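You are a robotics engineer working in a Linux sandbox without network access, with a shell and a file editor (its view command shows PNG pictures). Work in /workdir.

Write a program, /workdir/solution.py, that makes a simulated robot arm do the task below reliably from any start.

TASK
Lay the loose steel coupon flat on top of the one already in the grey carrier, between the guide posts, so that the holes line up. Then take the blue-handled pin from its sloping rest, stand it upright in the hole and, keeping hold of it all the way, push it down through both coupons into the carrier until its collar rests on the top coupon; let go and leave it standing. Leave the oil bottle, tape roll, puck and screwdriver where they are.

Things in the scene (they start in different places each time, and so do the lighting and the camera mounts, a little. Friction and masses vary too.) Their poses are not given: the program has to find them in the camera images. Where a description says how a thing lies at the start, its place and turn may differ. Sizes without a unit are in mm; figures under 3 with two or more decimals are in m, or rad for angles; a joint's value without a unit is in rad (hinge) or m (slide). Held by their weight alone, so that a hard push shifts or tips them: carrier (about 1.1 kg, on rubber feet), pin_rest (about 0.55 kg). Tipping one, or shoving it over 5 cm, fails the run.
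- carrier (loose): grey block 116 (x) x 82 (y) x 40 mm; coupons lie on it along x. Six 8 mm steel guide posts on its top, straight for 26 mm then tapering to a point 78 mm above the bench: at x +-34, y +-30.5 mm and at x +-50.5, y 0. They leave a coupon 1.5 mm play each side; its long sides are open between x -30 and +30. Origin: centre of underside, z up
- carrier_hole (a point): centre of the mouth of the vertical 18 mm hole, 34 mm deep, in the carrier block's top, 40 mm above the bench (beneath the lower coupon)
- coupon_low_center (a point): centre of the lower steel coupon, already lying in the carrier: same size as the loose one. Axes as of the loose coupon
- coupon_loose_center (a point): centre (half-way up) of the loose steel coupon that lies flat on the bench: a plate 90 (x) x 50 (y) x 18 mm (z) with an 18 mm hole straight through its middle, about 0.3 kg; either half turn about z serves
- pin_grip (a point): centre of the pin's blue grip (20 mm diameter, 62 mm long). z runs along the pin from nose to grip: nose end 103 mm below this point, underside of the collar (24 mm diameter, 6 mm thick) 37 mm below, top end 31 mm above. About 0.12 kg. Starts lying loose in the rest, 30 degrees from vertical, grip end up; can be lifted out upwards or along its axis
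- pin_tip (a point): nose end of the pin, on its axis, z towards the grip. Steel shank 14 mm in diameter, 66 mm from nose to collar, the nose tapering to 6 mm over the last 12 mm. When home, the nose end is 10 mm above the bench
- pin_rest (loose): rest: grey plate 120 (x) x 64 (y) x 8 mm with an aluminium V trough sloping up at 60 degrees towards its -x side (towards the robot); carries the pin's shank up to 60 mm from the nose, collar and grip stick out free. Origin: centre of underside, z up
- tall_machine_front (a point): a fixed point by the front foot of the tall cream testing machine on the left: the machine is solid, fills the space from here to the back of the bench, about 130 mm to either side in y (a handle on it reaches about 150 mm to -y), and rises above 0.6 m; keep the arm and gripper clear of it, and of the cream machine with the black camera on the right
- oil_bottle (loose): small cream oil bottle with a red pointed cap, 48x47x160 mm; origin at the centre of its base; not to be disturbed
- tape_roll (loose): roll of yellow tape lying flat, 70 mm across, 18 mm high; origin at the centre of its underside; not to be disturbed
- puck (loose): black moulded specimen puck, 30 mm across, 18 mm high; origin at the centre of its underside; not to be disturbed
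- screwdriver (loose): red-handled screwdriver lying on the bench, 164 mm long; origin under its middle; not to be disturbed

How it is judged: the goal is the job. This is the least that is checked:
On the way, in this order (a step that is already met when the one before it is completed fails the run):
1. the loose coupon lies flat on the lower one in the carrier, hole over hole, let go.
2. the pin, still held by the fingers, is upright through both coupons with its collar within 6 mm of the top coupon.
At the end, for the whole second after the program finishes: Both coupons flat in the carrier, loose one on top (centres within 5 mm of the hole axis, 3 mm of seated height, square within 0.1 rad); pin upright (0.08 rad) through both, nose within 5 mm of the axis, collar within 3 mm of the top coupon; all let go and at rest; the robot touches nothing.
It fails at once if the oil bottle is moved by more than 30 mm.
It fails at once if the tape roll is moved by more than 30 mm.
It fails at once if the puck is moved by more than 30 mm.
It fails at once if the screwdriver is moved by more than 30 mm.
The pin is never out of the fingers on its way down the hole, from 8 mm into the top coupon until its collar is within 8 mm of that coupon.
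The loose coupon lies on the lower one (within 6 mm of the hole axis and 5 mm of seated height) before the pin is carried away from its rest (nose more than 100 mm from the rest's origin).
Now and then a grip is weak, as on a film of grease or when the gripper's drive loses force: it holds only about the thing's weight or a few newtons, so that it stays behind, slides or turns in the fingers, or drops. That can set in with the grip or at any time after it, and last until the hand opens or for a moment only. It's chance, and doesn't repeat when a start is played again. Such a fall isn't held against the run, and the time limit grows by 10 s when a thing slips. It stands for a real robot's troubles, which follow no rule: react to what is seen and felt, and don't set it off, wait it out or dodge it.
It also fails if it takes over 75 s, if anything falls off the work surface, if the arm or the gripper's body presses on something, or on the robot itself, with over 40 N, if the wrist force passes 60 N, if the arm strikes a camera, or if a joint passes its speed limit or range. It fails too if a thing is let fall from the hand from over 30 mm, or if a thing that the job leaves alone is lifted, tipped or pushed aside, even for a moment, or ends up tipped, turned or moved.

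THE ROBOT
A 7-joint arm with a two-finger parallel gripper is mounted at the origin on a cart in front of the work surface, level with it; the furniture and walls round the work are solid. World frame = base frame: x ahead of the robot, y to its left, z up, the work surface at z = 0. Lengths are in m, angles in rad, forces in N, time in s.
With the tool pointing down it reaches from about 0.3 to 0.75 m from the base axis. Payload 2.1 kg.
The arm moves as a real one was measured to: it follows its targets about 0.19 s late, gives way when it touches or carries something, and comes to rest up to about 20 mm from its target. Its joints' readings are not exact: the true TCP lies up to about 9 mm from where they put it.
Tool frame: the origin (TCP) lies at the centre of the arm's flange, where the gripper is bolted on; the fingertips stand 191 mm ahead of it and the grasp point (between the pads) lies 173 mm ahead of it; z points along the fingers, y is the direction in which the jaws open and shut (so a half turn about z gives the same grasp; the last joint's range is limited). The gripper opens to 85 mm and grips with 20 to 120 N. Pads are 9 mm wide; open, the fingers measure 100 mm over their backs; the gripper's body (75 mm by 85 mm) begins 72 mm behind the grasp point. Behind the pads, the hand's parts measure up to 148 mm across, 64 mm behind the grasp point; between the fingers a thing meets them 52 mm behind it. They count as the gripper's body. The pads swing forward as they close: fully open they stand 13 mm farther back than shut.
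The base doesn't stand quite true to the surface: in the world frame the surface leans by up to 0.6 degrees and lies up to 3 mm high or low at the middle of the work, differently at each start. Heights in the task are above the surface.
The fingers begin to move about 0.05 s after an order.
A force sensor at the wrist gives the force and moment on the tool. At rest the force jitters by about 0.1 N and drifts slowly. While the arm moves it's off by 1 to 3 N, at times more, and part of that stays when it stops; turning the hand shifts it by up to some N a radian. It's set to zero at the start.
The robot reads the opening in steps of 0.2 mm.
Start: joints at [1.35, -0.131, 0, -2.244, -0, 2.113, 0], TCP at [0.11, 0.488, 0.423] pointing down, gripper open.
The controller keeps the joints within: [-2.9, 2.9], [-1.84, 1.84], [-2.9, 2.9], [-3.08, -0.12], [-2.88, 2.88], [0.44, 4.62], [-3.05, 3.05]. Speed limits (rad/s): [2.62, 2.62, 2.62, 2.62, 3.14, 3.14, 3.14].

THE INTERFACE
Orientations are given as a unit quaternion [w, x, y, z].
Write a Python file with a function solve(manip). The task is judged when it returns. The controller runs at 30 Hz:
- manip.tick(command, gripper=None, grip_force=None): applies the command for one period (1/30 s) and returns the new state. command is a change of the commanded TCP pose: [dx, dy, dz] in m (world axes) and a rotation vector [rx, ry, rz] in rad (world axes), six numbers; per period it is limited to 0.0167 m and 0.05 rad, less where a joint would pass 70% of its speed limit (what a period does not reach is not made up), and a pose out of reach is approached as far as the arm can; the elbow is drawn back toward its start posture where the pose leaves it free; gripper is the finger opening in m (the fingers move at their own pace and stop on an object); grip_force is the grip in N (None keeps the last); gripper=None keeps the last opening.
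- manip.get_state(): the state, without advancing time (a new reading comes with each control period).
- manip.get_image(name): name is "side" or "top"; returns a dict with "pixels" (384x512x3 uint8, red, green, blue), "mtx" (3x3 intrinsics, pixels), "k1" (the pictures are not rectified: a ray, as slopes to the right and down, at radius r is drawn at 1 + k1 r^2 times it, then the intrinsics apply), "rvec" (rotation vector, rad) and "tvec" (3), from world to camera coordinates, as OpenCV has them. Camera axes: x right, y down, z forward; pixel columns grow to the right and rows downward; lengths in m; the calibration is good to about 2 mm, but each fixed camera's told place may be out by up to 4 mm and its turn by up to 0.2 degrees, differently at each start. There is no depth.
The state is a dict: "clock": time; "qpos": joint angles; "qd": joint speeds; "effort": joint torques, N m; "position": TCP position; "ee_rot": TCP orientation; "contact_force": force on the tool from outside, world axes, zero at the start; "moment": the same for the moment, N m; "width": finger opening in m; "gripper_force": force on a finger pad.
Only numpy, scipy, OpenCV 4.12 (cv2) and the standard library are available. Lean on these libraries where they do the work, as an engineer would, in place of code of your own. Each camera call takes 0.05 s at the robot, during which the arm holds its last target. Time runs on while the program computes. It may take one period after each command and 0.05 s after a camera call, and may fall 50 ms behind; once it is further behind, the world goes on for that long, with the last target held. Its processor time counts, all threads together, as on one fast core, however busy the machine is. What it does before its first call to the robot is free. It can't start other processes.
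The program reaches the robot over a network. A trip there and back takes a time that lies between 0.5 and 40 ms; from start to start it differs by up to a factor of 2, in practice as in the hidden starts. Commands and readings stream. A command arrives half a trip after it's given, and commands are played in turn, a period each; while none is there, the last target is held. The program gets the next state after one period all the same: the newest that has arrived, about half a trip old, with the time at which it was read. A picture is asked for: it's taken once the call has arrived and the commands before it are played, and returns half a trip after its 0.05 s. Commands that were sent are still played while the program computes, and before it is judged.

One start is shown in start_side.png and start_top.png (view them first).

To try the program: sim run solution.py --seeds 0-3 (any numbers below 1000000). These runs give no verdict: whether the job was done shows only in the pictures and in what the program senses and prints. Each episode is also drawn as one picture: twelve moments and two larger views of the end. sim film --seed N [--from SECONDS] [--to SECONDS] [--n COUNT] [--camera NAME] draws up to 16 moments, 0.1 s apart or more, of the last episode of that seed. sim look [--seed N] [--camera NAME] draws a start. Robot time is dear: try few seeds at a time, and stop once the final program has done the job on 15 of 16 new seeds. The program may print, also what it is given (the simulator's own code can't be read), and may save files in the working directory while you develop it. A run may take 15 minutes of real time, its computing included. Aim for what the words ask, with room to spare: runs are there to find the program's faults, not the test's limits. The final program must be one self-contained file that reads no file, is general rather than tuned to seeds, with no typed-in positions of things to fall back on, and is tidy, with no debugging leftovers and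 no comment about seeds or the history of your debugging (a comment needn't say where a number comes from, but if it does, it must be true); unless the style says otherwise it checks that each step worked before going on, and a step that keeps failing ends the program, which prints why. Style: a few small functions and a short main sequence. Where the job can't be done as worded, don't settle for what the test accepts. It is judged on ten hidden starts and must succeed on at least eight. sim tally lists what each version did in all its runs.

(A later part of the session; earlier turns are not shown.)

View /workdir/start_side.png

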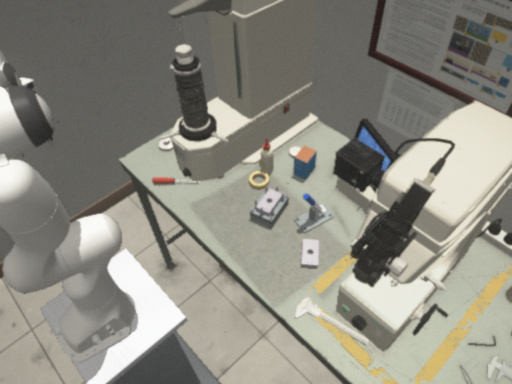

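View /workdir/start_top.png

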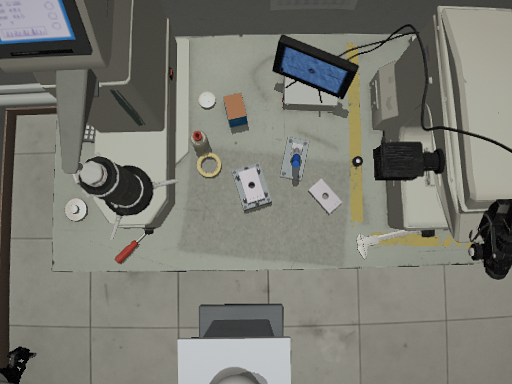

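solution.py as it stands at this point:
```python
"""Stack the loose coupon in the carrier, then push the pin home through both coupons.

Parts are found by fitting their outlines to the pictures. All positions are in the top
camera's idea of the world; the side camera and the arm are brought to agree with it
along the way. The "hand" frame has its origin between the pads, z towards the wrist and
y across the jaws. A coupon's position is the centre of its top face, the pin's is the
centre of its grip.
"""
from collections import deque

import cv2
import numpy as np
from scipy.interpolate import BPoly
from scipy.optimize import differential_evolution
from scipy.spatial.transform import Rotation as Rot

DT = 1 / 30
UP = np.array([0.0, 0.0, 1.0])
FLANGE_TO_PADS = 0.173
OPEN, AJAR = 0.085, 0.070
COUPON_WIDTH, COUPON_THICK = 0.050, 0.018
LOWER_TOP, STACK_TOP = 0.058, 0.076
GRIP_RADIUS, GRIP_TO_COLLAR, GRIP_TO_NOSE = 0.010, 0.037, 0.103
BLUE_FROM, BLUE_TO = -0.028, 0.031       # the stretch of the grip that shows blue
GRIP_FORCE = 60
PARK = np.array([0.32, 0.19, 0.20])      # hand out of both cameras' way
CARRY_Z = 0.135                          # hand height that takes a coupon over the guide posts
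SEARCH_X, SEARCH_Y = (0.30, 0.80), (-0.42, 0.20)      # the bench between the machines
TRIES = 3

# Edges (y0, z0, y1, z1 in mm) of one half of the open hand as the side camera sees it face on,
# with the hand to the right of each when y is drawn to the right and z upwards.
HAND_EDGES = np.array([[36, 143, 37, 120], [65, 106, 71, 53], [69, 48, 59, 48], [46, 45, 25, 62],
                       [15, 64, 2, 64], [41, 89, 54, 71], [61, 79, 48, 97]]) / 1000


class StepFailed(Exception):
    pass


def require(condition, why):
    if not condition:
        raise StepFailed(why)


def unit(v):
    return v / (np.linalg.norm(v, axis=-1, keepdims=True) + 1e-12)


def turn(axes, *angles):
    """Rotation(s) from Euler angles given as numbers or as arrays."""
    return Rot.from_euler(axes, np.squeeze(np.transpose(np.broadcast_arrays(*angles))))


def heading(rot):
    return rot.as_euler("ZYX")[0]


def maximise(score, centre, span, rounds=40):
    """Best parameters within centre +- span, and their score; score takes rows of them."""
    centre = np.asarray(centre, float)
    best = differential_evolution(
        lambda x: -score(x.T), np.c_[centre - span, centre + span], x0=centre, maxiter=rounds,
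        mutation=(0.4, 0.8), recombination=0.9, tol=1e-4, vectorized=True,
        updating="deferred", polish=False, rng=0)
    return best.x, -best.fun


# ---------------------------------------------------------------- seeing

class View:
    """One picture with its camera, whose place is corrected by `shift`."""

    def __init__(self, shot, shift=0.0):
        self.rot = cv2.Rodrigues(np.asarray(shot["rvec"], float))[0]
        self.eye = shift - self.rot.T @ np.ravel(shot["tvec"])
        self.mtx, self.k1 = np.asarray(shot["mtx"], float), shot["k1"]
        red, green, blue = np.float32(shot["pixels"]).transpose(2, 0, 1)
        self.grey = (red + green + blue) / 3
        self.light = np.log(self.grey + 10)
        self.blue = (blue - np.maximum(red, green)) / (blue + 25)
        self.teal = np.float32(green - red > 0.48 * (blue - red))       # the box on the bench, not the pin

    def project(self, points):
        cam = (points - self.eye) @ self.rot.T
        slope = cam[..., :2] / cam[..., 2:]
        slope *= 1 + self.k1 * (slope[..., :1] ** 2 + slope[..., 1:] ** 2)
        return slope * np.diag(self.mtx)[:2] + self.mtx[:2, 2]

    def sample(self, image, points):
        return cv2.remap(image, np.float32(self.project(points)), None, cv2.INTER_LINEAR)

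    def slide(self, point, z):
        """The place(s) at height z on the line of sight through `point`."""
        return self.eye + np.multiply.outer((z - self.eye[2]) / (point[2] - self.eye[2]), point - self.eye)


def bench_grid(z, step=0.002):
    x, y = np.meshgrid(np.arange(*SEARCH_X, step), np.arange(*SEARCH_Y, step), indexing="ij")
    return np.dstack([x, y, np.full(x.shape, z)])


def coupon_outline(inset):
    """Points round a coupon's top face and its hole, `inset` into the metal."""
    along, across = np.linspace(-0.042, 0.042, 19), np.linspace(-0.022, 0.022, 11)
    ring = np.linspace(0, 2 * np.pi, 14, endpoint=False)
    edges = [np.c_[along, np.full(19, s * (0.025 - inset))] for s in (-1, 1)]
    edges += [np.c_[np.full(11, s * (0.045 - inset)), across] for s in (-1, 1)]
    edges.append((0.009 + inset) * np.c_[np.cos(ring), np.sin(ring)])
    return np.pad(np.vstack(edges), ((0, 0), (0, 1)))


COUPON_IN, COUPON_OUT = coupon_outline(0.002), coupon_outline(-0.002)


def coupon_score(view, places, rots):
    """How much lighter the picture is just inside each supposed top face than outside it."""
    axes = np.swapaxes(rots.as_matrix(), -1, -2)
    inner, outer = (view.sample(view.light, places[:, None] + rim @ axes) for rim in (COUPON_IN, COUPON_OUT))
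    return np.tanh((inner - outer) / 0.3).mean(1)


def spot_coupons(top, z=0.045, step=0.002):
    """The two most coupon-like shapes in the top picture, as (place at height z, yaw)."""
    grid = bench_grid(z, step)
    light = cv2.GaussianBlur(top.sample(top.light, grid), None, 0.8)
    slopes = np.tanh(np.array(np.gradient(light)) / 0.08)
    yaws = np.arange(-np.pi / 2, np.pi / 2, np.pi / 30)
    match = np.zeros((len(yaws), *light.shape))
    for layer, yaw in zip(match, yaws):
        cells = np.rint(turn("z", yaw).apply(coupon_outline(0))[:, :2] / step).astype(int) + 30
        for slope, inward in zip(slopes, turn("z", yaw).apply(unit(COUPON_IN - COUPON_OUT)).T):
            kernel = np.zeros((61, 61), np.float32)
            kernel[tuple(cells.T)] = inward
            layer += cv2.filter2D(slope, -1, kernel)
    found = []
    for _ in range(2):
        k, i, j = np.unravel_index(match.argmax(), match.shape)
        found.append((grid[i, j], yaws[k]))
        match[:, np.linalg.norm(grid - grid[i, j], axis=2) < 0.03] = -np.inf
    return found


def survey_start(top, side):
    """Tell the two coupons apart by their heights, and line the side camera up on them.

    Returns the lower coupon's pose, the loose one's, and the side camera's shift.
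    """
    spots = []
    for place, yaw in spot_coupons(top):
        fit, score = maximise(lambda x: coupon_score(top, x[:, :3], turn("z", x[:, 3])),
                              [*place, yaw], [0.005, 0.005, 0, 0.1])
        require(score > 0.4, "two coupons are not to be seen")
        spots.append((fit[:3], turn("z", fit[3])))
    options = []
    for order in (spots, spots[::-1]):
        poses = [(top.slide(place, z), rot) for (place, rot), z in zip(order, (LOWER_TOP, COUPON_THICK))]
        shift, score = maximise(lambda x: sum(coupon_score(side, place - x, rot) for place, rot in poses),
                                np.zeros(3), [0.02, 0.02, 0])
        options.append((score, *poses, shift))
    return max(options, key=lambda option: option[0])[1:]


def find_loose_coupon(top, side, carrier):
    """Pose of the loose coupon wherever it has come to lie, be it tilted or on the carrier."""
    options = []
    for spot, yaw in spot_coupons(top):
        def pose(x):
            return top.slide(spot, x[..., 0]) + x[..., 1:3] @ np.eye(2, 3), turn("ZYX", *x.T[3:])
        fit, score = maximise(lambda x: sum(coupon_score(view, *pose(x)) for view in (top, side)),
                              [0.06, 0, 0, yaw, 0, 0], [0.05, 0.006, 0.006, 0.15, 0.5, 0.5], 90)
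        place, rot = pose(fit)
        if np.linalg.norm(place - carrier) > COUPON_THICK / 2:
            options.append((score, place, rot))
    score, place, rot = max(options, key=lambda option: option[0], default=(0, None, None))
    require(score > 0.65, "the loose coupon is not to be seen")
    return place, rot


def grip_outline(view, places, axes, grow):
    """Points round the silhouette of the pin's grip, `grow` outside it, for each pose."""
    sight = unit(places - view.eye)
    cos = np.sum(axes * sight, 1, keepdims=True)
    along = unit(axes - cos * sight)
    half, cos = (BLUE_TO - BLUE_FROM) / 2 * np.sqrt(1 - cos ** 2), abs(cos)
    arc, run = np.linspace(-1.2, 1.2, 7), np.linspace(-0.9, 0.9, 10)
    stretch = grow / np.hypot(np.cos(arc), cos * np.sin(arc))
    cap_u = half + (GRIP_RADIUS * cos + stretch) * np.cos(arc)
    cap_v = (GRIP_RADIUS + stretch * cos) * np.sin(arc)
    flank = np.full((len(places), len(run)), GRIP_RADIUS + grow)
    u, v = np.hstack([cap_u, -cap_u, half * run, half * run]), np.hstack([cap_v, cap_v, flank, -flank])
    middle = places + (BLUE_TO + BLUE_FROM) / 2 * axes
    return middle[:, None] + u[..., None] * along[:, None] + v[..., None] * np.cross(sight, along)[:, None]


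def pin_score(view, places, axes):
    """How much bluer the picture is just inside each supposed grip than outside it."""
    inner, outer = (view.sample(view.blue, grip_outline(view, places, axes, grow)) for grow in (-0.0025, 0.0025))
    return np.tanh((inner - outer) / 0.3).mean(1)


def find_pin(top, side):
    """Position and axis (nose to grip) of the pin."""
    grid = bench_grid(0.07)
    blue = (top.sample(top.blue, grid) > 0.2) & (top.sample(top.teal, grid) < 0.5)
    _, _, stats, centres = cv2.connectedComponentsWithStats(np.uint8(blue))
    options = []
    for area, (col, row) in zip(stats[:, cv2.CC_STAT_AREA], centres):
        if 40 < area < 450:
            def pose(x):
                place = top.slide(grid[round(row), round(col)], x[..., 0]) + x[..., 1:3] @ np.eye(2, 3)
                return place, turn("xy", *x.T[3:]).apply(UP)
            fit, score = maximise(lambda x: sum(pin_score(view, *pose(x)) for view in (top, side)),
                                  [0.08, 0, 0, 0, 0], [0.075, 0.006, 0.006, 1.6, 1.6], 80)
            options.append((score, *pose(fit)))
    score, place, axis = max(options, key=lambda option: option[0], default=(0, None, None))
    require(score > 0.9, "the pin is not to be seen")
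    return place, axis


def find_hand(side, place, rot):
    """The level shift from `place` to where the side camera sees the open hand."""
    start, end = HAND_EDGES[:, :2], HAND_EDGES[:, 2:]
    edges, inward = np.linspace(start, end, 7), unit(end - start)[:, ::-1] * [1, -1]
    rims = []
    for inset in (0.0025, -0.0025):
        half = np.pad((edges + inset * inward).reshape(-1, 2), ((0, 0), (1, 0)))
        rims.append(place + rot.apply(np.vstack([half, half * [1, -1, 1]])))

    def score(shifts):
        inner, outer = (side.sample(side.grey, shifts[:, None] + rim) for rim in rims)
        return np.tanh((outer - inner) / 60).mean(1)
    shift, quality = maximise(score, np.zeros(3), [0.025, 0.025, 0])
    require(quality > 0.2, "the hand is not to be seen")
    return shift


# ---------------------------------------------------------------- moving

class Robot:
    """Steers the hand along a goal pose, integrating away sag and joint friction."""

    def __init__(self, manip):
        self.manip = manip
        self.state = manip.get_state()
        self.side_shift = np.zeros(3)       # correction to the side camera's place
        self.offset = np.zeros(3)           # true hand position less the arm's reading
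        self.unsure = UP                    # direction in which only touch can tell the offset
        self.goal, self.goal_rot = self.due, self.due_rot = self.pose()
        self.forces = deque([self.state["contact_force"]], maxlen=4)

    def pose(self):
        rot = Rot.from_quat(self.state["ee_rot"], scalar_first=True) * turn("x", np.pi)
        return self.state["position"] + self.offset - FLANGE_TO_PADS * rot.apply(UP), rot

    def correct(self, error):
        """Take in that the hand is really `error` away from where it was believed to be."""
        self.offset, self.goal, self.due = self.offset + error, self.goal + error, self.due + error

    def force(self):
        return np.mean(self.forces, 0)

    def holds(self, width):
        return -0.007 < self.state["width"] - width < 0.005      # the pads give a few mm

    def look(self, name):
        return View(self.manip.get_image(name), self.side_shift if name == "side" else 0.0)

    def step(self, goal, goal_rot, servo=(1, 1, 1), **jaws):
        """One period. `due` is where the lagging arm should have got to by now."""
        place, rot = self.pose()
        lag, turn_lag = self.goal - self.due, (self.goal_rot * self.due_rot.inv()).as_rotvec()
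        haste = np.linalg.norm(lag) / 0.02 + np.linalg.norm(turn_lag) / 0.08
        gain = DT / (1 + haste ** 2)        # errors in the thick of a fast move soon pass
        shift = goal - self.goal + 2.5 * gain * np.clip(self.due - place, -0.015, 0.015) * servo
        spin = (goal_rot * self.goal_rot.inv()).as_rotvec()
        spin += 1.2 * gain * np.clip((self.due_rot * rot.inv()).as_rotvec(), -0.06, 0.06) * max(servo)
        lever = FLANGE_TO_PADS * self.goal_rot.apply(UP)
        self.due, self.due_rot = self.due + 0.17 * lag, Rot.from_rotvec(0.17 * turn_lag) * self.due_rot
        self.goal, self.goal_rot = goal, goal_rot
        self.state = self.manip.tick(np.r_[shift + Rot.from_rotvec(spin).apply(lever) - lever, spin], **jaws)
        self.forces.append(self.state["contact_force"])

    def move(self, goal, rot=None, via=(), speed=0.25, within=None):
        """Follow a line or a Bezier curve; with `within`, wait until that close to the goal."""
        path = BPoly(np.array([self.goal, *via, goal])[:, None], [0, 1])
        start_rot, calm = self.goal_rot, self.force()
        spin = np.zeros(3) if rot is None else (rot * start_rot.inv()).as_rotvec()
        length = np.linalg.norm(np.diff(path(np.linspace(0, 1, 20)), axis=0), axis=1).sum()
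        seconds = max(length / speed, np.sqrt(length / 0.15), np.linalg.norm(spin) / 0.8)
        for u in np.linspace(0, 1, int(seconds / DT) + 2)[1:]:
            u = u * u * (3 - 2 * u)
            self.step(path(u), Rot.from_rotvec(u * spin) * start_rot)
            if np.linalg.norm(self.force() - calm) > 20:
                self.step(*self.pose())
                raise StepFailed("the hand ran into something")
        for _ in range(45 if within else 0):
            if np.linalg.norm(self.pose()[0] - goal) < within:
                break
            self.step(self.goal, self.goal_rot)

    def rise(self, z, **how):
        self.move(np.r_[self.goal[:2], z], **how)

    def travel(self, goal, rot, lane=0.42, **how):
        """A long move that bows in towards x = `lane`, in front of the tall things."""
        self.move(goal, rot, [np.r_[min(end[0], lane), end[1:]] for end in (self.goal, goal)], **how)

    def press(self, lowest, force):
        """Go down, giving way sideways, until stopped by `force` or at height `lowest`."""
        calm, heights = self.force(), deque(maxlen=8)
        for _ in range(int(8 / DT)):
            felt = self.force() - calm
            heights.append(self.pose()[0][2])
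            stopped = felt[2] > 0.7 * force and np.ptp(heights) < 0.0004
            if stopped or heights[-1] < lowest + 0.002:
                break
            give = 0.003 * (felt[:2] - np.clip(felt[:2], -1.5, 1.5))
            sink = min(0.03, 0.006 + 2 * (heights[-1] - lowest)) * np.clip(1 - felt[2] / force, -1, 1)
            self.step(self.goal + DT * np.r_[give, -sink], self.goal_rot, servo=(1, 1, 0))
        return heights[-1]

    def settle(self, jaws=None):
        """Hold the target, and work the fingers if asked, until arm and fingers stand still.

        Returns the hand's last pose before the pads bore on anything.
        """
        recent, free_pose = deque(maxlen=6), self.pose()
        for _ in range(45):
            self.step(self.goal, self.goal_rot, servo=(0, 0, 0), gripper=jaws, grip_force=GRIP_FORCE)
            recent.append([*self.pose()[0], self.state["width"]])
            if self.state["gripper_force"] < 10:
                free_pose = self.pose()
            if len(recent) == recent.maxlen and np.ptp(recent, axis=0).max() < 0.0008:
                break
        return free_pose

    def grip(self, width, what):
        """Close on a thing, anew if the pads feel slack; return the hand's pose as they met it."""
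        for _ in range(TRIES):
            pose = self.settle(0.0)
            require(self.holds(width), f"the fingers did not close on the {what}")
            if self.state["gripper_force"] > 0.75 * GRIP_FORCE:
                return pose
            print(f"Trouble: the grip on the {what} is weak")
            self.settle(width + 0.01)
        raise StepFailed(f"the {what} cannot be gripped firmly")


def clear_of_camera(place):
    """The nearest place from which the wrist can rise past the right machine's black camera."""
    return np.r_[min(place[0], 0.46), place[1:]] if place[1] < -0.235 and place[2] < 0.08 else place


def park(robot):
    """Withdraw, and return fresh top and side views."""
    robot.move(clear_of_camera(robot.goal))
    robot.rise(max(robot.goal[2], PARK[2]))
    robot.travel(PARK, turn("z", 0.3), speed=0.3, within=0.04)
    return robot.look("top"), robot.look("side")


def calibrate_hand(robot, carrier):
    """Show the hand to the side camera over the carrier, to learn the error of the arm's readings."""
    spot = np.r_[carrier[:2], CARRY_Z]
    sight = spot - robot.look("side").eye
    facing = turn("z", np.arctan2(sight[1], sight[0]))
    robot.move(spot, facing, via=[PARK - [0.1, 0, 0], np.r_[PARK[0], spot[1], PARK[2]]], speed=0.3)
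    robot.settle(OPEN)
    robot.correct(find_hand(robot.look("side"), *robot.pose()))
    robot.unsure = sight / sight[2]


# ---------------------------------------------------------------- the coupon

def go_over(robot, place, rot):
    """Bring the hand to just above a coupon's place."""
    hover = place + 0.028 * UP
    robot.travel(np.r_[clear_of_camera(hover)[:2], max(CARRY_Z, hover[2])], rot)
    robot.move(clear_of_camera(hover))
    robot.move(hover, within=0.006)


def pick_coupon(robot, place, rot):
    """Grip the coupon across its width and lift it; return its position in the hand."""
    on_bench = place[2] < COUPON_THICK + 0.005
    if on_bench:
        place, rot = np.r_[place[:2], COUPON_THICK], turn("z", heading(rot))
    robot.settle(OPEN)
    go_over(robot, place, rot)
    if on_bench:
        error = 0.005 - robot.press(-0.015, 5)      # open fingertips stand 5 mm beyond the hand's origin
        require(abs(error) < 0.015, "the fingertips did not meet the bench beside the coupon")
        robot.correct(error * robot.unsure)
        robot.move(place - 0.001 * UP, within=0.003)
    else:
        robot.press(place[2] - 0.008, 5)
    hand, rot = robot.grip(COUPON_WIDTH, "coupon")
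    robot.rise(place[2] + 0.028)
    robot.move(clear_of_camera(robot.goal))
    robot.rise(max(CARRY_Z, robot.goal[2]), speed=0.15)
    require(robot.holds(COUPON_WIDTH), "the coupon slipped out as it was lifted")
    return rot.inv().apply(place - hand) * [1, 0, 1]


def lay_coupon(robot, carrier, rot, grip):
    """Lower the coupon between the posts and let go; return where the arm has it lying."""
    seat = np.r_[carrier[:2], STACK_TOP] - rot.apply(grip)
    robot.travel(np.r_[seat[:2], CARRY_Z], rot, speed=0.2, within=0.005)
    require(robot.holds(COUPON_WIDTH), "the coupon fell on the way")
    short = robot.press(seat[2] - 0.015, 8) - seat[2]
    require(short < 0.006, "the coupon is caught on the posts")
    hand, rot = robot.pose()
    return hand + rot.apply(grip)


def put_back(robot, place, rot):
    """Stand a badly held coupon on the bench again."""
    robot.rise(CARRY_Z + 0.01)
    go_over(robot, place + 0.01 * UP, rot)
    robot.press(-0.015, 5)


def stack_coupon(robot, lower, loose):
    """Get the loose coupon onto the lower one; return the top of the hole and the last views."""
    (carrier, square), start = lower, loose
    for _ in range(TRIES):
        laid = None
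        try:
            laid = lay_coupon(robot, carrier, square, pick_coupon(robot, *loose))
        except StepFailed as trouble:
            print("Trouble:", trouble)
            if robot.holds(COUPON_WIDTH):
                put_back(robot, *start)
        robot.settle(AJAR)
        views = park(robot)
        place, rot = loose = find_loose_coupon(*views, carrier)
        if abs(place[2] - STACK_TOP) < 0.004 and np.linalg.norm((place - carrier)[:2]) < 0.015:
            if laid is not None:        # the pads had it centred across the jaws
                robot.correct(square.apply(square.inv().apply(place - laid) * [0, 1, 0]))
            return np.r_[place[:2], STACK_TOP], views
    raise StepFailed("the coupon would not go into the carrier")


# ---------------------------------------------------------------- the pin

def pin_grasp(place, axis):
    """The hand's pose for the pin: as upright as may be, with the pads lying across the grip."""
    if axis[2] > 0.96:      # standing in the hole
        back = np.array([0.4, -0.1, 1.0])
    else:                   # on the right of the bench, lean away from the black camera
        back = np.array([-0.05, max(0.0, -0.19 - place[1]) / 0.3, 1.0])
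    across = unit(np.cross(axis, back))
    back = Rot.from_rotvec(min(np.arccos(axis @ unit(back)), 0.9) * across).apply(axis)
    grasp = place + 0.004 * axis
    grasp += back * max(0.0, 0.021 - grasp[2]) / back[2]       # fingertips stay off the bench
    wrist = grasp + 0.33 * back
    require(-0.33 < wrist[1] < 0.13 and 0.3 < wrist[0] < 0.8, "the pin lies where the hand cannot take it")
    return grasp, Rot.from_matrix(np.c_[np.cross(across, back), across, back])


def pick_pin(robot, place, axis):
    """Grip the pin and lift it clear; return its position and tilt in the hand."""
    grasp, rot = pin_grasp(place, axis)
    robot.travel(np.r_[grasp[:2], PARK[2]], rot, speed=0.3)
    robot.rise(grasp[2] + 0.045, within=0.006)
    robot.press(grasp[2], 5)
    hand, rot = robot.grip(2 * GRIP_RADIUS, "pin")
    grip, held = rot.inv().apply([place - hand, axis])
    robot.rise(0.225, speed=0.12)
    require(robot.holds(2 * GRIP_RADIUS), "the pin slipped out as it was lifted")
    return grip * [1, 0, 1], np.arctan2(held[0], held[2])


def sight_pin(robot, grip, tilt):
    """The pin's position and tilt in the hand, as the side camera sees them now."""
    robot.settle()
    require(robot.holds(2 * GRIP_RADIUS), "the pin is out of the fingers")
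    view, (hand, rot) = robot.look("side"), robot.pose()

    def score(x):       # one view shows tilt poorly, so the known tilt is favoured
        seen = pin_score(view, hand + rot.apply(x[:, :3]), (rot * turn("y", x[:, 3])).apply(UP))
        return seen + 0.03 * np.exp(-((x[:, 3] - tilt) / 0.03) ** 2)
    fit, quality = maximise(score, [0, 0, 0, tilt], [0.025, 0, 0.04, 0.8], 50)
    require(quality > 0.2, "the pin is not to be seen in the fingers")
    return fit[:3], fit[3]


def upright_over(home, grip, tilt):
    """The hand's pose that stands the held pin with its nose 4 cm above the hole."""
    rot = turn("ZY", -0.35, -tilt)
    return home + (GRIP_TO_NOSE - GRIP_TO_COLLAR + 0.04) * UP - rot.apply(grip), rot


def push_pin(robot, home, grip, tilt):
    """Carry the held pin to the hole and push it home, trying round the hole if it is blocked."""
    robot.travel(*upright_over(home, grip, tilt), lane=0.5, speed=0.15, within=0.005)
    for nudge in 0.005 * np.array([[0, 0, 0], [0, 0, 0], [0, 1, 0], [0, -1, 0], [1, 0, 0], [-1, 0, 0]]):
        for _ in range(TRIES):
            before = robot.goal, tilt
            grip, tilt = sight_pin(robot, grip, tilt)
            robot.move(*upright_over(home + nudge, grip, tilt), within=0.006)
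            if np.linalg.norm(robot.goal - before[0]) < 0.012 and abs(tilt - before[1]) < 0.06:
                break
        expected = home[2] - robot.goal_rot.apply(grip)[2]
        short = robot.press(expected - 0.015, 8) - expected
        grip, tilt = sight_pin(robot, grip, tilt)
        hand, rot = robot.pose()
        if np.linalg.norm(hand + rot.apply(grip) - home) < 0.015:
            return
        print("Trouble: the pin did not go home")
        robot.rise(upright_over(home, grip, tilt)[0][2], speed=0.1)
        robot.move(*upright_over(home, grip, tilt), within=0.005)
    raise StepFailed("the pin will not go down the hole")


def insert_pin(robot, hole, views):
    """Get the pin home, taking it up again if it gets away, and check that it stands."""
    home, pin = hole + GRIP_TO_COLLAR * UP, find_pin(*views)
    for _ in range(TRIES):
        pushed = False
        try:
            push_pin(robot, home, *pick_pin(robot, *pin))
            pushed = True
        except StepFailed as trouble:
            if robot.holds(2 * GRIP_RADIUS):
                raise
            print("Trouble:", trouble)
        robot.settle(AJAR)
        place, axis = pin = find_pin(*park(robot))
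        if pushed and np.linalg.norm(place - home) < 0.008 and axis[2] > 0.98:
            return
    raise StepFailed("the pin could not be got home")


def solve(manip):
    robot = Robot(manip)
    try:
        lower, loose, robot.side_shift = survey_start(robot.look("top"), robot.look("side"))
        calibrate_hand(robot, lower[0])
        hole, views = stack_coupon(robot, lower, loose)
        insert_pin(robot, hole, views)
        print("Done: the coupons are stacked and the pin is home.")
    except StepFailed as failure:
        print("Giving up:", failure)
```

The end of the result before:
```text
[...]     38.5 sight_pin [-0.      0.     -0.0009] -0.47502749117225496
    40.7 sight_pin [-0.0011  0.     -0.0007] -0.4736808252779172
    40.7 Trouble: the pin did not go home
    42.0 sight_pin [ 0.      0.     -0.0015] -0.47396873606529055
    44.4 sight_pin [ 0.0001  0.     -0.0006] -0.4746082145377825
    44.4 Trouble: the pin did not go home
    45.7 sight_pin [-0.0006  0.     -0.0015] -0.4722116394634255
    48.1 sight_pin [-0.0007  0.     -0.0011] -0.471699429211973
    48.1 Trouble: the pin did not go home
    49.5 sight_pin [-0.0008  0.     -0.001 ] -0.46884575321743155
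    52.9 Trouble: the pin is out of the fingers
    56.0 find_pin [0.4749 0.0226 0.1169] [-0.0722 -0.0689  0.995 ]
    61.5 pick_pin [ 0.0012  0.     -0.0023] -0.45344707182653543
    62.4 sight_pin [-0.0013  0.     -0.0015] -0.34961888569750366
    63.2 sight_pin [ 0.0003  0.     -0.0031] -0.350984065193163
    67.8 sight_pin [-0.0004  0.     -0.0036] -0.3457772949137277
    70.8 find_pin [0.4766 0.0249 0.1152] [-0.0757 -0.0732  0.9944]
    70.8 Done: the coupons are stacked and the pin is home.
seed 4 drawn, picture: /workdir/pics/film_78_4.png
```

```bash
cd /workdir; python3 - <<'E'
s=open('solution.py').read()
s=s.replace('''    robot.move(clear_of_camera(robot.goal))
    robot.rise(max(robot.goal[2], PARK[2]))
''','''    lift(robot, PARK[2])
''').replace('''def park(robot):''','''def lift(robot, z, **how):
    """Raise the hand to at least height z, getting out from under the black camera if need be."""
    robot.rise(max(robot.goal[2], COUPON_THICK + HOVER))
    robot.move(clear_of_camera(robot.goal))
    robot.rise(max(robot.goal[2], z), **how)


def park(robot):''')
s=s.replace('''    robot.rise(place[2] + 0.028)
    robot.move(clear_of_camera(robot.goal))
    robot.rise(max(CARRY_Z, robot.goal[2]), speed=0.15)
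''','''    lift(robot, CARRY_Z, speed=0.15)
''').replace("hover = place + 0.028 * UP","hover = place + HOVER * UP").replace("CARRY_Z = 0.135 ","HOVER = 0.028                            # hand height over a coupon's top before going down for it\nCARRY_Z = 0.135 ")
s=s.replace("go_over(robot, place + 0.01 * UP, rot)","go_over(robot, place, rot)").replace("robot.rise(CARRY_Z + 0.01)","robot.rise(CARRY_Z, within=0.01)")
s=s.replace("STACK_TOP) < 0.004","STACK_TOP) < 0.005").replace("require(score > 0.65,","require(score > 0.8,")
s=s.replace('''    require(short < 0.014,''','''    require(robot.holds(COUPON_WIDTH), "the coupon fell as it was lowered")
    require(short < 0.014,''')
s=s.replace('''"""Lower the coupon between the posts and let go; return where the arm has it lying."""''','''"""Lower the coupon between the posts; return where the arm has it lying."""''')
s=s.replace('''"""Stand a badly held coupon on the bench again."""''','''"""Lower a badly held coupon onto the bench again."""''')
s=s.replace('''    for nudge in 0.005 * np.array([[0, 0, 0], [0, 0, 0], [0, 1, 0], [0, -1, 0], [1, 0, 0], [-1, 0, 0]]):
        for _ in range(TRIES):
            before = robot.goal, tilt
            grip, tilt = sight_pin(robot, grip, tilt)
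            robot.move(*upright_over(home + nudge, grip, tilt), within=0.006)
            if np.linalg.norm(robot.goal - before[0]) < 0.012 and abs(tilt - before[1]) < 0.06:
                break
        expected = home[2] - robot.goal_rot.apply(grip)[2]
        short = robot.press(expected - 0.015, 8) - expected
''','''    for nudge in 0.005 * np.array([[0, 0, 0], [0, 0, 0], [0, 1, 0], [0, -1, 0], [1, 0, 0], [-1, 0, 0]]):
        grip, tilt = aim_pin(robot, home + nudge, grip, tilt)
        robot.press(home[2] - robot.goal_rot.apply(grip)[2] - 0.015, 8)
''').replace('''def push_pin(''','''def aim_pin(robot, home, grip, tilt):
    """Look at the held pin and line it up, looking again after a large correction."""
    for _ in range(TRIES):
        old_goal, old_tilt = robot.goal, tilt
        grip, tilt = sight_pin(robot, grip, tilt)
        robot.move(*upright_over(home, grip, tilt), within=0.006)
        if np.linalg.norm(robot.goal - old_goal) < 0.012 and abs(tilt - old_tilt) < 0.06:
            break
    return grip, tilt


def push_pin(''')
open('solution.py','w').write(s)
E
cat solution.py; OMP_NUM_THREADS=1 OPENBLAS_NUM_THREADS=1 python3 sweep.py | cut -c1-130
```

```text
"""Stack the loose coupon in the carrier, then push the pin home through both coupons.

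Parts are found by fitting their outlines to the pictures. All positions are in the top
camera's idea of the world; the side camera and the arm are brought to agree with it
along the way. The "hand" frame has its origin between the pads, z towards the wrist and
y across the jaws. A coupon's position is the centre of its top face, the pin's is the
centre of its grip.
"""
from collections import deque

import cv2
import numpy as np
from scipy.interpolate import BPoly
from scipy.optimize import differential_evolution
from scipy.spatial.transform import Rotation as Rot

DT = 1 / 30
UP = np.array([0.0, 0.0, 1.0])
FLANGE_TO_PADS = 0.173
OPEN, AJAR = 0.085, 0.070
COUPON_WIDTH, COUPON_THICK = 0.050, 0.018
LOWER_TOP, STACK_TOP = 0.058, 0.076
GRIP_RADIUS, GRIP_TO_COLLAR, GRIP_TO_NOSE = 0.010, 0.037, 0.103
BLUE_FROM, BLUE_TO = -0.028, 0.031       # the stretch of the grip that shows blue
GRIP_FORCE = 60
PARK = np.array([0.32, 0.19, 0.20])      # hand out of both cameras' way
HOVER = 0.028                            # hand height over a coupon's top before going down for it
CARRY_Z = 0.135                          # hand height that takes a coupon over the guide posts
SEARCH_X, SEARCH_Y = (0.30, 0.80), (-0.42, 0.20)      # the bench between the machines
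TRIES = 3

# Edges (y0, z0, y1, z1 in mm) of one half of the open hand as the side camera sees it face on,
# with the hand to the right of each when y is drawn to the right and z upwards.
HAND_EDGES = np.array([[36, 143, 37, 120], [65, 106, 71, 53], [69, 48, 59, 48], [46, 45, 25, 62],
                       [15, 64, 2, 64], [41, 89, 54, 71], [61, 79, 48, 97]]) / 1000


class StepFailed(Exception):
    pass


def require(condition, why):
    if not condition:
        raise StepFailed(why)


def unit(v):
    return v / (np.linalg.norm(v, axis=-1, keepdims=True) + 1e-12)


def turn(axes, *angles):
    """Rotation(s) from Euler angles given as numbers or as arrays."""
    return Rot.from_euler(axes, np.squeeze(np.transpose(np.broadcast_arrays(*angles))))


def heading(rot):
    return rot.as_euler("ZYX")[0]


def maximise(score, centre, span, rounds=40):
    """Best parameters within centre +- span, and their score; score takes rows of them."""
    centre = np.asarray(centre, float)
    best = differential_evolution(
        lambda x: -score(x.T), np.c_[centre - span, centre + span], x0=centre, maxiter=rounds,
        mutation=(0.4, 0.8), recombination=0.9, tol=1e-4, vectorized=True,
        updating="deferred", polish=False, rng=0)
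    return best.x, -best.fun


# ---------------------------------------------------------------- seeing

class View:
    """One picture with its camera, whose place is corrected by `shift`."""

    def __init__(self, shot, shift=0.0):
        self.rot = cv2.Rodrigues(np.asarray(shot["rvec"], float))[0]
        self.eye = shift - self.rot.T @ np.ravel(shot["tvec"])
        self.mtx, self.k1 = np.asarray(shot["mtx"], float), shot["k1"]
        red, green, blue = np.float32(shot["pixels"]).transpose(2, 0, 1)
        self.grey = (red + green + blue) / 3
        self.light = np.log(self.grey + 10)
        self.blue = (blue - np.maximum(red, green)) / (blue + 25)
        self.teal = np.float32(green - red > 0.48 * (blue - red))       # the box on the bench, not the pin

    def project(self, points):
        cam = (points - self.eye) @ self.rot.T
        slope = cam[..., :2] / cam[..., 2:]
        slope *= 1 + self.k1 * (slope[..., :1] ** 2 + slope[..., 1:] ** 2)
        return slope * np.diag(self.mtx)[:2] + self.mtx[:2, 2]

    def sample(self, image, points):
        return cv2.remap(image, np.float32(self.project(points)), None, cv2.INTER_LINEAR)

    def slide(self, point, z):
        """The place(s) at height z on the line of sight through `point`."""
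        return self.eye + np.multiply.outer((z - self.eye[2]) / (point[2] - self.eye[2]), point - self.eye)


def bench_grid(z, step=0.002):
    x, y = np.meshgrid(np.arange(*SEARCH_X, step), np.arange(*SEARCH_Y, step), indexing="ij")
    return np.dstack([x, y, np.full(x.shape, z)])


def coupon_outline(inset):
    """Points round a coupon's top face and its hole, `inset` into the metal."""
    along, across = np.linspace(-0.042, 0.042, 19), np.linspace(-0.022, 0.022, 11)
    ring = np.linspace(0, 2 * np.pi, 14, endpoint=False)
    edges = [np.c_[along, np.full(19, s * (0.025 - inset))] for s in (-1, 1)]
    edges += [np.c_[np.full(11, s * (0.045 - inset)), across] for s in (-1, 1)]
    edges.append((0.009 + inset) * np.c_[np.cos(ring), np.sin(ring)])
    return np.pad(np.vstack(edges), ((0, 0), (0, 1)))


COUPON_IN, COUPON_OUT = coupon_outline(0.002), coupon_outline(-0.002)


def coupon_score(view, places, rots):
    """How much lighter the picture is just inside each supposed top face than outside it."""
    axes = np.swapaxes(rots.as_matrix(), -1, -2)
    inner, outer = (view.sample(view.light, places[:, None] + rim @ axes) for rim in (COUPON_IN, COUPON_OUT))
    return np.tanh((inner - outer) / 0.3).mean(1)


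def spot_coupons(top, z=0.045, step=0.002):
    """The two most coupon-like shapes in the top picture, as (place at height z, yaw)."""
    grid = bench_grid(z, step)
    light = cv2.GaussianBlur(top.sample(top.light, grid), None, 0.8)
    slopes = np.tanh(np.array(np.gradient(light)) / 0.08)
    yaws = np.arange(-np.pi / 2, np.pi / 2, np.pi / 30)
    match = np.zeros((len(yaws), *light.shape))
    for layer, yaw in zip(match, yaws):
        cells = np.rint(turn("z", yaw).apply(coupon_outline(0))[:, :2] / step).astype(int) + 30
        for slope, inward in zip(slopes, turn("z", yaw).apply(unit(COUPON_IN - COUPON_OUT)).T):
            kernel = np.zeros((61, 61), np.float32)
            kernel[tuple(cells.T)] = inward
            layer += cv2.filter2D(slope, -1, kernel)
    found = []
    for _ in range(2):
        k, i, j = np.unravel_index(match.argmax(), match.shape)
        found.append((grid[i, j], yaws[k]))
        match[:, np.linalg.norm(grid - grid[i, j], axis=2) < 0.03] = -np.inf
    return found


def survey_start(top, side):
    """Tell the two coupons apart by their heights, and line the side camera up on them.

    Returns the lower coupon's pose, the loose one's, and the side camera's shift.
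    """
    spots = []
    for place, yaw in spot_coupons(top):
        fit, score = maximise(lambda x: coupon_score(top, x[:, :3], turn("z", x[:, 3])),
                              [*place, yaw], [0.005, 0.005, 0, 0.1])
        require(score > 0.4, "two coupons are not to be seen")
        spots.append((fit[:3], turn("z", fit[3])))
    options = []
    for order in (spots, spots[::-1]):
        poses = [(top.slide(place, z), rot) for (place, rot), z in zip(order, (LOWER_TOP, COUPON_THICK))]
        shift, score = maximise(lambda x: sum(coupon_score(side, place - x, rot) for place, rot in poses),
                                np.zeros(3), [0.02, 0.02, 0])
        options.append((score, *poses, shift))
    return max(options, key=lambda option: option[0])[1:]


def find_loose_coupon(top, side, carrier):
    """Pose of the loose coupon wherever it has come to lie, be it tilted or on the carrier."""
    options = []
    for spot, yaw in spot_coupons(top):
        def pose(x):
            return top.slide(spot, x[..., 0]) + x[..., 1:3] @ np.eye(2, 3), turn("ZYX", *x.T[3:])
        fit, score = maximise(lambda x: sum(coupon_score(view, *pose(x)) for view in (top, side)),
                              [0.06, 0, 0, yaw, 0, 0], [0.05, 0.006, 0.006, 0.15, 0.5, 0.5], 90)
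        place, rot = pose(fit)
        if np.linalg.norm(place - carrier) > COUPON_THICK / 2:
            options.append((score, place, rot))
    score, place, rot = max(options, key=lambda option: option[0], default=(0, None, None))
    require(score > 0.8, "the loose coupon is not to be seen")
    return place, rot


def grip_outline(view, places, axes, grow):
    """Points round the silhouette of the pin's grip, `grow` outside it, for each pose."""
    sight = unit(places - view.eye)
    cos = np.sum(axes * sight, 1, keepdims=True)
    along = unit(axes - cos * sight)
    half, cos = (BLUE_TO - BLUE_FROM) / 2 * np.sqrt(1 - cos ** 2), abs(cos)
    arc, run = np.linspace(-1.2, 1.2, 7), np.linspace(-0.9, 0.9, 10)
    stretch = grow / np.hypot(np.cos(arc), cos * np.sin(arc))
    cap_u = half + (GRIP_RADIUS * cos + stretch) * np.cos(arc)
    cap_v = (GRIP_RADIUS + stretch * cos) * np.sin(arc)
    flank = np.full((len(places), len(run)), GRIP_RADIUS + grow)
    u, v = np.hstack([cap_u, -cap_u, half * run, half * run]), np.hstack([cap_v, cap_v, flank, -flank])
    middle = places + (BLUE_TO + BLUE_FROM) / 2 * axes
    return middle[:, None] + u[..., None] * along[:, None] + v[..., None] * np.cross(sight, along)[:, None]


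def pin_score(view, places, axes):
    """How much bluer the picture is just inside each supposed grip than outside it."""
    inner, outer = (view.sample(view.blue, grip_outline(view, places, axes, grow)) for grow in (-0.0025, 0.0025))
    return np.tanh((inner - outer) / 0.3).mean(1)


def shank_score(top, place, axis):
    """How plainly the top picture shows a strip where the pin's shank would lie."""
    line = place - np.outer(np.linspace(0.045, 0.09, 12), axis)
    strips = top.sample(top.light, line + np.linspace(-0.016, 0.016, 13)[:, None, None] * unit(np.cross(axis, UP)))
    return np.median(strips, axis=1).std()


def find_pin(top, side):
    """Position and axis (nose to grip) of the pin."""
    grid = bench_grid(0.07)
    blue = (top.sample(top.blue, grid) > 0.2) & (top.sample(top.teal, grid) < 0.5)
    _, _, stats, centres = cv2.connectedComponentsWithStats(np.uint8(blue))
    options = []
    for area, (col, row) in zip(stats[:, cv2.CC_STAT_AREA], centres):
        if 40 < area < 450:
            def pose(x):
                place = top.slide(grid[round(row), round(col)], x[..., 0]) + x[..., 1:3] @ np.eye(2, 3)
                return place, turn("xy", *x.T[3:]).apply(UP)
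            fit, score = maximise(lambda x: sum(pin_score(view, *pose(x)) for view in (top, side)),
                                  [0.08, 0, 0, 0, 0], [0.075, 0.006, 0.006, 1.6, 1.6], 80)
            options.append((score, *pose(fit)))
    score, place, axis = max(options, key=lambda option: option[0], default=(0, None, None))
    require(score > 0.9, "the pin is not to be seen")
    if axis[2] < 0.5:       # fallen over: the grip alone looks the same from either end
        axis = max(axis, -axis, key=lambda end: shank_score(top, place, end))
    return place, axis


def find_hand(side, place, rot):
    """The level shift from `place` to where the side camera sees the open hand."""
    start, end = HAND_EDGES[:, :2], HAND_EDGES[:, 2:]
    edges, inward = np.linspace(start, end, 7), unit(end - start)[:, ::-1] * [1, -1]
    rims = []
    for inset in (0.0025, -0.0025):
        half = np.pad((edges + inset * inward).reshape(-1, 2), ((0, 0), (1, 0)))
        rims.append(place + rot.apply(np.vstack([half, half * [1, -1, 1]])))

    def score(shifts):
        inner, outer = (side.sample(side.grey, shifts[:, None] + rim) for rim in rims)
        return np.tanh((outer - inner) / 60).mean(1)
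    shift, quality = maximise(score, np.zeros(3), [0.025, 0.025, 0])
    require(quality > 0.2, "the hand is not to be seen")
    return shift


# ---------------------------------------------------------------- moving

class Robot:
    """Steers the hand along a goal pose, integrating away sag and joint friction."""

    def __init__(self, manip):
        self.manip = manip
        self.state = manip.get_state()
        self.side_shift = np.zeros(3)       # correction to the side camera's place
        self.offset = np.zeros(3)           # true hand position less the arm's reading
        self.unsure = UP                    # direction in which only touch can tell the offset
        self.goal, self.goal_rot = self.due, self.due_rot = self.pose()
        self.forces = deque([self.state["contact_force"]], maxlen=4)

    def pose(self):
        rot = Rot.from_quat(self.state["ee_rot"], scalar_first=True) * turn("x", np.pi)
        return self.state["position"] + self.offset - FLANGE_TO_PADS * rot.apply(UP), rot

    def correct(self, error):
        """Take in that the hand is really `error` away from where it was believed to be."""
        self.offset, self.goal, self.due = self.offset + error, self.goal + error, self.due + error

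    def force(self):
        return np.mean(self.forces, 0)

    def holds(self, width):
        return -0.007 < self.state["width"] - width < 0.005      # the pads give a few mm

    def look(self, name):
        return View(self.manip.get_image(name), self.side_shift if name == "side" else 0.0)

    def step(self, goal, goal_rot, servo=(1, 1, 1), **jaws):
        """One period. `due` is where the lagging arm should have got to by now."""
        place, rot = self.pose()
        lag, turn_lag = self.goal - self.due, (self.goal_rot * self.due_rot.inv()).as_rotvec()
        haste = np.linalg.norm(lag) / 0.02 + np.linalg.norm(turn_lag) / 0.08
        gain = DT / (1 + haste ** 2)        # errors in the thick of a fast move soon pass
        shift = goal - self.goal + 2.5 * gain * np.clip(self.due - place, -0.015, 0.015) * servo
        spin = (goal_rot * self.goal_rot.inv()).as_rotvec()
        spin += 1.2 * gain * np.clip((self.due_rot * rot.inv()).as_rotvec(), -0.06, 0.06) * max(servo)
        lever = FLANGE_TO_PADS * self.goal_rot.apply(UP)
        self.due, self.due_rot = self.due + 0.17 * lag, Rot.from_rotvec(0.17 * turn_lag) * self.due_rot
        self.goal, self.goal_rot = goal, goal_rot
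        self.state = self.manip.tick(np.r_[shift + Rot.from_rotvec(spin).apply(lever) - lever, spin], **jaws)
        self.forces.append(self.state["contact_force"])

    def move(self, goal, rot=None, via=(), speed=0.25, within=None):
        """Follow a line or a Bezier curve; with `within`, wait until that close to the goal."""
        path = BPoly(np.array([self.goal, *via, goal])[:, None], [0, 1])
        start_rot, calm = self.goal_rot, self.force()
        spin = np.zeros(3) if rot is None else (rot * start_rot.inv()).as_rotvec()
        length = np.linalg.norm(np.diff(path(np.linspace(0, 1, 20)), axis=0), axis=1).sum()
        seconds = max(length / speed, np.sqrt(length / 0.15), np.linalg.norm(spin) / 0.8)
        for u in np.linspace(0, 1, int(seconds / DT) + 2)[1:]:
            u = u * u * (3 - 2 * u)
            self.step(path(u), Rot.from_rotvec(u * spin) * start_rot)
            if np.linalg.norm(self.force() - calm) > 20:
                self.step(*self.pose())
                raise StepFailed("the hand ran into something")
        for _ in range(45 if within else 0):
            if np.linalg.norm(self.pose()[0] - goal) < within:
                break
            self.step(self.goal, self.goal_rot)

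    def rise(self, z, **how):
        self.move(np.r_[self.goal[:2], z], **how)

    def travel(self, goal, rot, lane=0.42, **how):
        """A long move that bows in towards x = `lane`, in front of the tall things."""
        self.move(goal, rot, [np.r_[min(end[0], lane), end[1:]] for end in (self.goal, goal)], **how)

    def press(self, lowest, force):
        """Go down, giving way sideways, until stopped by `force` or at height `lowest`."""
        calm, heights = self.force(), deque(maxlen=8)
        for _ in range(int(8 / DT)):
            felt = self.force() - calm
            heights.append(self.pose()[0][2])
            stopped = felt[2] > 0.7 * force and np.ptp(heights) < 0.0004
            if stopped or heights[-1] < lowest + 0.002:
                break
            give = 0.003 * (felt[:2] - np.clip(felt[:2], -1.5, 1.5))
            sink = min(0.03, 0.006 + 2 * (heights[-1] - lowest)) * np.clip(1 - felt[2] / force, -1, 1)
            self.step(self.goal + DT * np.r_[give, -sink], self.goal_rot, servo=(1, 1, 0))
        return heights[-1]

    def settle(self, jaws=None):
        """Hold the target, and work the fingers if asked, until arm and fingers stand still.

        Returns the hand's last pose before the pads bore on anything.
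        """
        recent, free_pose = deque(maxlen=6), self.pose()
        for _ in range(45):
            self.step(self.goal, self.goal_rot, servo=(0, 0, 0), gripper=jaws, grip_force=GRIP_FORCE)
            recent.append([*self.pose()[0], self.state["width"]])
            if self.state["gripper_force"] < 10:
                free_pose = self.pose()
            if len(recent) == recent.maxlen and np.ptp(recent, axis=0).max() < 0.0008:
                break
        return free_pose

    def grip(self, width, what):
        """Close on a thing, anew if the pads feel slack; return the hand's pose as they met it."""
        for _ in range(TRIES):
            pose = self.settle(0.0)
            require(self.holds(width), f"the fingers did not close on the {what}")
            if self.state["gripper_force"] > 0.75 * GRIP_FORCE:
                return pose
            print(f"Trouble: the grip on the {what} is weak")
            self.settle(width + 0.01)
        raise StepFailed(f"the {what} cannot be gripped firmly")


def clear_of_camera(place):
    """The nearest place from which the wrist can rise past the right machine's black camera."""
    return np.r_[min(place[0], 0.46), place[1:]] if place[1] < -0.235 and place[2] < 0.08 else place


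def lift(robot, z, **how):
    """Raise the hand to at least height z, getting out from under the black camera if need be."""
    robot.rise(max(robot.goal[2], COUPON_THICK + HOVER))
    robot.move(clear_of_camera(robot.goal))
    robot.rise(max(robot.goal[2], z), **how)


def park(robot):
    """Withdraw, and return fresh top and side views."""
    lift(robot, PARK[2])
    corner = np.r_[PARK[0], robot.goal[1:]]      # back first, to keep the forearm off the tall machine
    robot.move(PARK, turn("z", 0.3), via=[corner, corner], speed=0.3, within=0.04)
    return robot.look("top"), robot.look("side")


def calibrate_hand(robot, carrier):
    """Show the hand to the side camera near the carrier, to learn the error of the arm's readings."""
    spot = np.array([min(carrier[0], 0.5), carrier[1], CARRY_Z])
    sight = spot - robot.look("side").eye
    facing = turn("z", np.arctan2(sight[1], sight[0]))
    robot.move(spot, facing, via=[PARK - [0.1, 0, 0], np.r_[PARK[0], spot[1], PARK[2]]], speed=0.3)
    robot.settle(OPEN)
    robot.correct(find_hand(robot.look("side"), *robot.pose()))
    robot.unsure = sight / sight[2]


# ---------------------------------------------------------------- the coupon

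def go_over(robot, place, rot):
    """Bring the hand to just above a coupon's place."""
    hover = place + HOVER * UP
    robot.travel(np.r_[clear_of_camera(hover)[:2], max(CARRY_Z, hover[2])], rot)
    robot.move(clear_of_camera(hover))
    robot.move(hover, within=0.006)


def pick_coupon(robot, place, rot):
    """Grip the coupon across its width and lift it; return its position in the hand."""
    on_bench = place[2] < COUPON_THICK + 0.005
    if on_bench:
        place, rot = np.r_[place[:2], COUPON_THICK], turn("z", heading(rot))
    robot.settle(OPEN)
    go_over(robot, place, rot)
    if on_bench:
        error = 0.005 - robot.press(-0.015, 5)      # open fingertips stand 5 mm beyond the hand's origin
        require(abs(error) < 0.015, "the fingertips did not meet the bench beside the coupon")
        robot.correct(error * robot.unsure)
        robot.move(place - 0.001 * UP, within=0.003)
    else:
        robot.press(place[2] - 0.008, 5)
    hand, rot = robot.grip(COUPON_WIDTH, "coupon")
    lift(robot, CARRY_Z, speed=0.15)
    require(robot.holds(COUPON_WIDTH), "the coupon slipped out as it was lifted")
    return rot.inv().apply(place - hand) * [1, 0, 1]


def lay_coupon(robot, carrier, rot, grip):
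    """Lower the coupon between the posts; return where the arm has it lying."""
    seat = np.r_[carrier[:2], STACK_TOP] - rot.apply(grip)
    robot.travel(np.r_[seat[:2], CARRY_Z], rot, speed=0.2, within=0.005)
    require(robot.holds(COUPON_WIDTH), "the coupon fell on the way")
    short = robot.press(seat[2] - 0.015, 8) - seat[2]
    require(robot.holds(COUPON_WIDTH), "the coupon fell as it was lowered")
    require(short < 0.014, "the coupon is caught on the posts")      # their tips are 20 mm up
    hand, rot = robot.pose()
    return hand + rot.apply(grip)


def put_back(robot, place, rot):
    """Lower a badly held coupon onto the bench again."""
    robot.rise(CARRY_Z, within=0.01)
    go_over(robot, place, rot)
    robot.press(-0.015, 5)


def stack_coupon(robot, lower, loose):
    """Get the loose coupon onto the lower one; return the top of the hole and the last views."""
    (carrier, square), start = lower, loose
    for _ in range(TRIES):
        laid = None
        try:
            laid = lay_coupon(robot, carrier, square, pick_coupon(robot, *loose))
        except StepFailed as trouble:
            print("Trouble:", trouble)
            if robot.holds(COUPON_WIDTH):
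                put_back(robot, *start)
        robot.settle(AJAR)
        views = park(robot)
        place, rot = loose = find_loose_coupon(*views, carrier)
        if abs(place[2] - STACK_TOP) < 0.005 and np.linalg.norm((place - carrier)[:2]) < 0.015:
            if laid is not None:        # the pads had it centred across the jaws
                robot.correct(square.apply(square.inv().apply(place - laid) * [0, 1, 0]))
            return np.r_[place[:2], STACK_TOP], views
    raise StepFailed("the coupon would not go into the carrier")


# ---------------------------------------------------------------- the pin

def pin_grasp(place, axis):
    """The hand's pose for the pin: as upright as may be, with the pads lying across the grip."""
    if axis[2] > 0.96:      # standing in the hole
        back = np.array([0.4, -0.1, 1.0])
    else:                   # on the right of the bench, lean away from the black camera
        back = np.array([-0.05, max(0.0, -0.19 - place[1]) / 0.3, 1.0])
    across = unit(np.cross(axis, back))
    back = Rot.from_rotvec(min(np.arccos(axis @ unit(back)), 0.9) * across).apply(axis)
    grasp = place + 0.004 * axis
    grasp += back * max(0.0, 0.021 - grasp[2]) / back[2]       # fingertips stay off the bench
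    wrist = grasp + 0.33 * back
    require(-0.33 < wrist[1] < 0.13 and 0.3 < wrist[0] < 0.8, "the pin lies where the hand cannot take it")
    return grasp, Rot.from_matrix(np.c_[np.cross(across, back), across, back])


def pick_pin(robot, place, axis, grasp, rot):
    """Grip the pin and lift it clear; return its position and tilt in the hand."""
    robot.travel(np.r_[grasp[:2], PARK[2]], rot, speed=0.3)
    robot.rise(grasp[2] + 0.045, within=0.006)
    robot.press(grasp[2], 5)
    hand, rot = robot.grip(2 * GRIP_RADIUS, "pin")
    grip, held = rot.inv().apply([place - hand, axis])
    robot.rise(0.225, speed=0.12)
    require(robot.holds(2 * GRIP_RADIUS), "the pin slipped out as it was lifted")
    return grip * [1, 0, 1], np.arctan2(held[0], held[2])


def sight_pin(robot, grip, tilt):
    """The pin's position and tilt in the hand, as the side camera sees them now."""
    robot.settle()
    require(robot.holds(2 * GRIP_RADIUS), "the pin is out of the fingers")
    view, (hand, rot) = robot.look("side"), robot.pose()

    def score(x):       # one view shows tilt poorly, so the known tilt is favoured
        seen = pin_score(view, hand + rot.apply(x[:, :3]), (rot * turn("y", x[:, 3])).apply(UP))
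        return seen + 0.03 * np.exp(-((x[:, 3] - tilt) / 0.03) ** 2)
    fit, quality = maximise(score, [0, 0, 0, tilt], [0.025, 0, 0.04, 0.8], 50)
    require(quality > 0.2, "the pin is not to be seen in the fingers")
    return fit[:3], fit[3]


def upright_over(home, grip, tilt):
    """The hand's pose that stands the held pin with its nose 4 cm above the hole."""
    rot = turn("ZY", -0.35, -tilt)
    return home + (GRIP_TO_NOSE - GRIP_TO_COLLAR + 0.04) * UP - rot.apply(grip), rot


def aim_pin(robot, home, grip, tilt):
    """Look at the held pin and line it up, looking again after a large correction."""
    for _ in range(TRIES):
        old_goal, old_tilt = robot.goal, tilt
        grip, tilt = sight_pin(robot, grip, tilt)
        robot.move(*upright_over(home, grip, tilt), within=0.006)
        if np.linalg.norm(robot.goal - old_goal) < 0.012 and abs(tilt - old_tilt) < 0.06:
            break
    return grip, tilt


def push_pin(robot, home, grip, tilt):
    """Carry the held pin to the hole and push it home, trying round the hole if it is blocked."""
    robot.travel(*upright_over(home, grip, tilt), lane=0.5, speed=0.15, within=0.005)
    for nudge in 0.005 * np.array([[0, 0, 0], [0, 0, 0], [0, 1, 0], [0, -1, 0], [1, 0, 0], [-1, 0, 0]]):
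        grip, tilt = aim_pin(robot, home + nudge, grip, tilt)
        robot.press(home[2] - robot.goal_rot.apply(grip)[2] - 0.015, 8)
        grip, tilt = sight_pin(robot, grip, tilt)
        hand, rot = robot.pose()
        if np.linalg.norm(hand + rot.apply(grip) - home) < 0.015:
            return
        print("Trouble: the pin did not go home")
        robot.rise(upright_over(home, grip, tilt)[0][2], speed=0.1)
        robot.move(*upright_over(home, grip, tilt), within=0.005)
    raise StepFailed("the pin will not go down the hole")


def insert_pin(robot, hole, views):
    """Get the pin home, taking it up again if it gets away, and check that it stands."""
    home, pin = hole + GRIP_TO_COLLAR * UP, find_pin(*views)
    for _ in range(TRIES):
        grasp, pushed = pin_grasp(*pin), False
        try:
            push_pin(robot, home, *pick_pin(robot, *pin, *grasp))
            pushed = True
        except StepFailed as trouble:
            if robot.holds(2 * GRIP_RADIUS):
                raise
            print("Trouble:", trouble)
        robot.settle(AJAR)
        place, axis = pin = find_pin(*park(robot))
        if pushed and np.linalg.norm(place - home) < 0.008 and axis[2] > 0.98:
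            return
    raise StepFailed("the pin could not be got home")


def solve(manip):
    robot = Robot(manip)
    try:
        lower, loose, robot.side_shift = survey_start(robot.look("top"), robot.look("side"))
        calibrate_hand(robot, lower[0])
        hole, views = stack_coupon(robot, lower, loose)
        insert_pin(robot, hole, views)
        print("Done: the coupons are stacked and the pin is home.")
    except StepFailed as failure:
        print("Giving up:", failure)
cam [(0.013, 'lift/pick_coupon', 15, 8), (0.021, '<lambda>/pick_coupon', 15, 2), (0.022, 'lift/pick_coupon', 15, 32), (0.024, '<la
right [(0.022, 'pick_coupon/stack_coupon', 17, 2), (0.031, 'pick_coupon/stack_coupon', 17, 6), (0.036, 'pick_coupon/stack_coupon',
tall [(-0.005, 'park/stack_coupon', 19, 21), (-0.001, '<lambda>/lay_coupon', 25, 33), (0.002, 'park/insert_pin', 19, 26), (0.004, 
mon [(0.09, 'rise/lift', 17, 44), (0.103, 'rise/pick_pin', 18, 19), (0.113, 'rise/lift', 17, 25), (0.114, 'rise/pick_pin', 18, 28)
bottle [(0.031, 'stack_coupon/solve', 7, 38), (0.032, '<lambda>/lay_coupon', 23, 21), (0.039, 'grip/pick_pin', 7, 4), (0.054, 'ris
pin [(0.01, 'go_over/pick_coupon', 9, 5), (0.022, '<lambda>/pick_coupon', 9, 36), (0.024, '<lambda>/pick_coupon', 9, 2), (0.025, '
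carrier [(-0.003, '<lambda>/pick_coupon', 7, 15), (0.0, 'rise/lift', 7, 10), (0.024, '<lambda>/pick_coupon', 7, 35), (0.029, '<lam
[-0.71 -0.91 -1.01 -2.92 -0.55  1.24 -1.22] [ 1.35  0.86  0.39 -0.89  0.25  2.83  0.36] 33.93333333333397 {"[('Done: the coupons a
```

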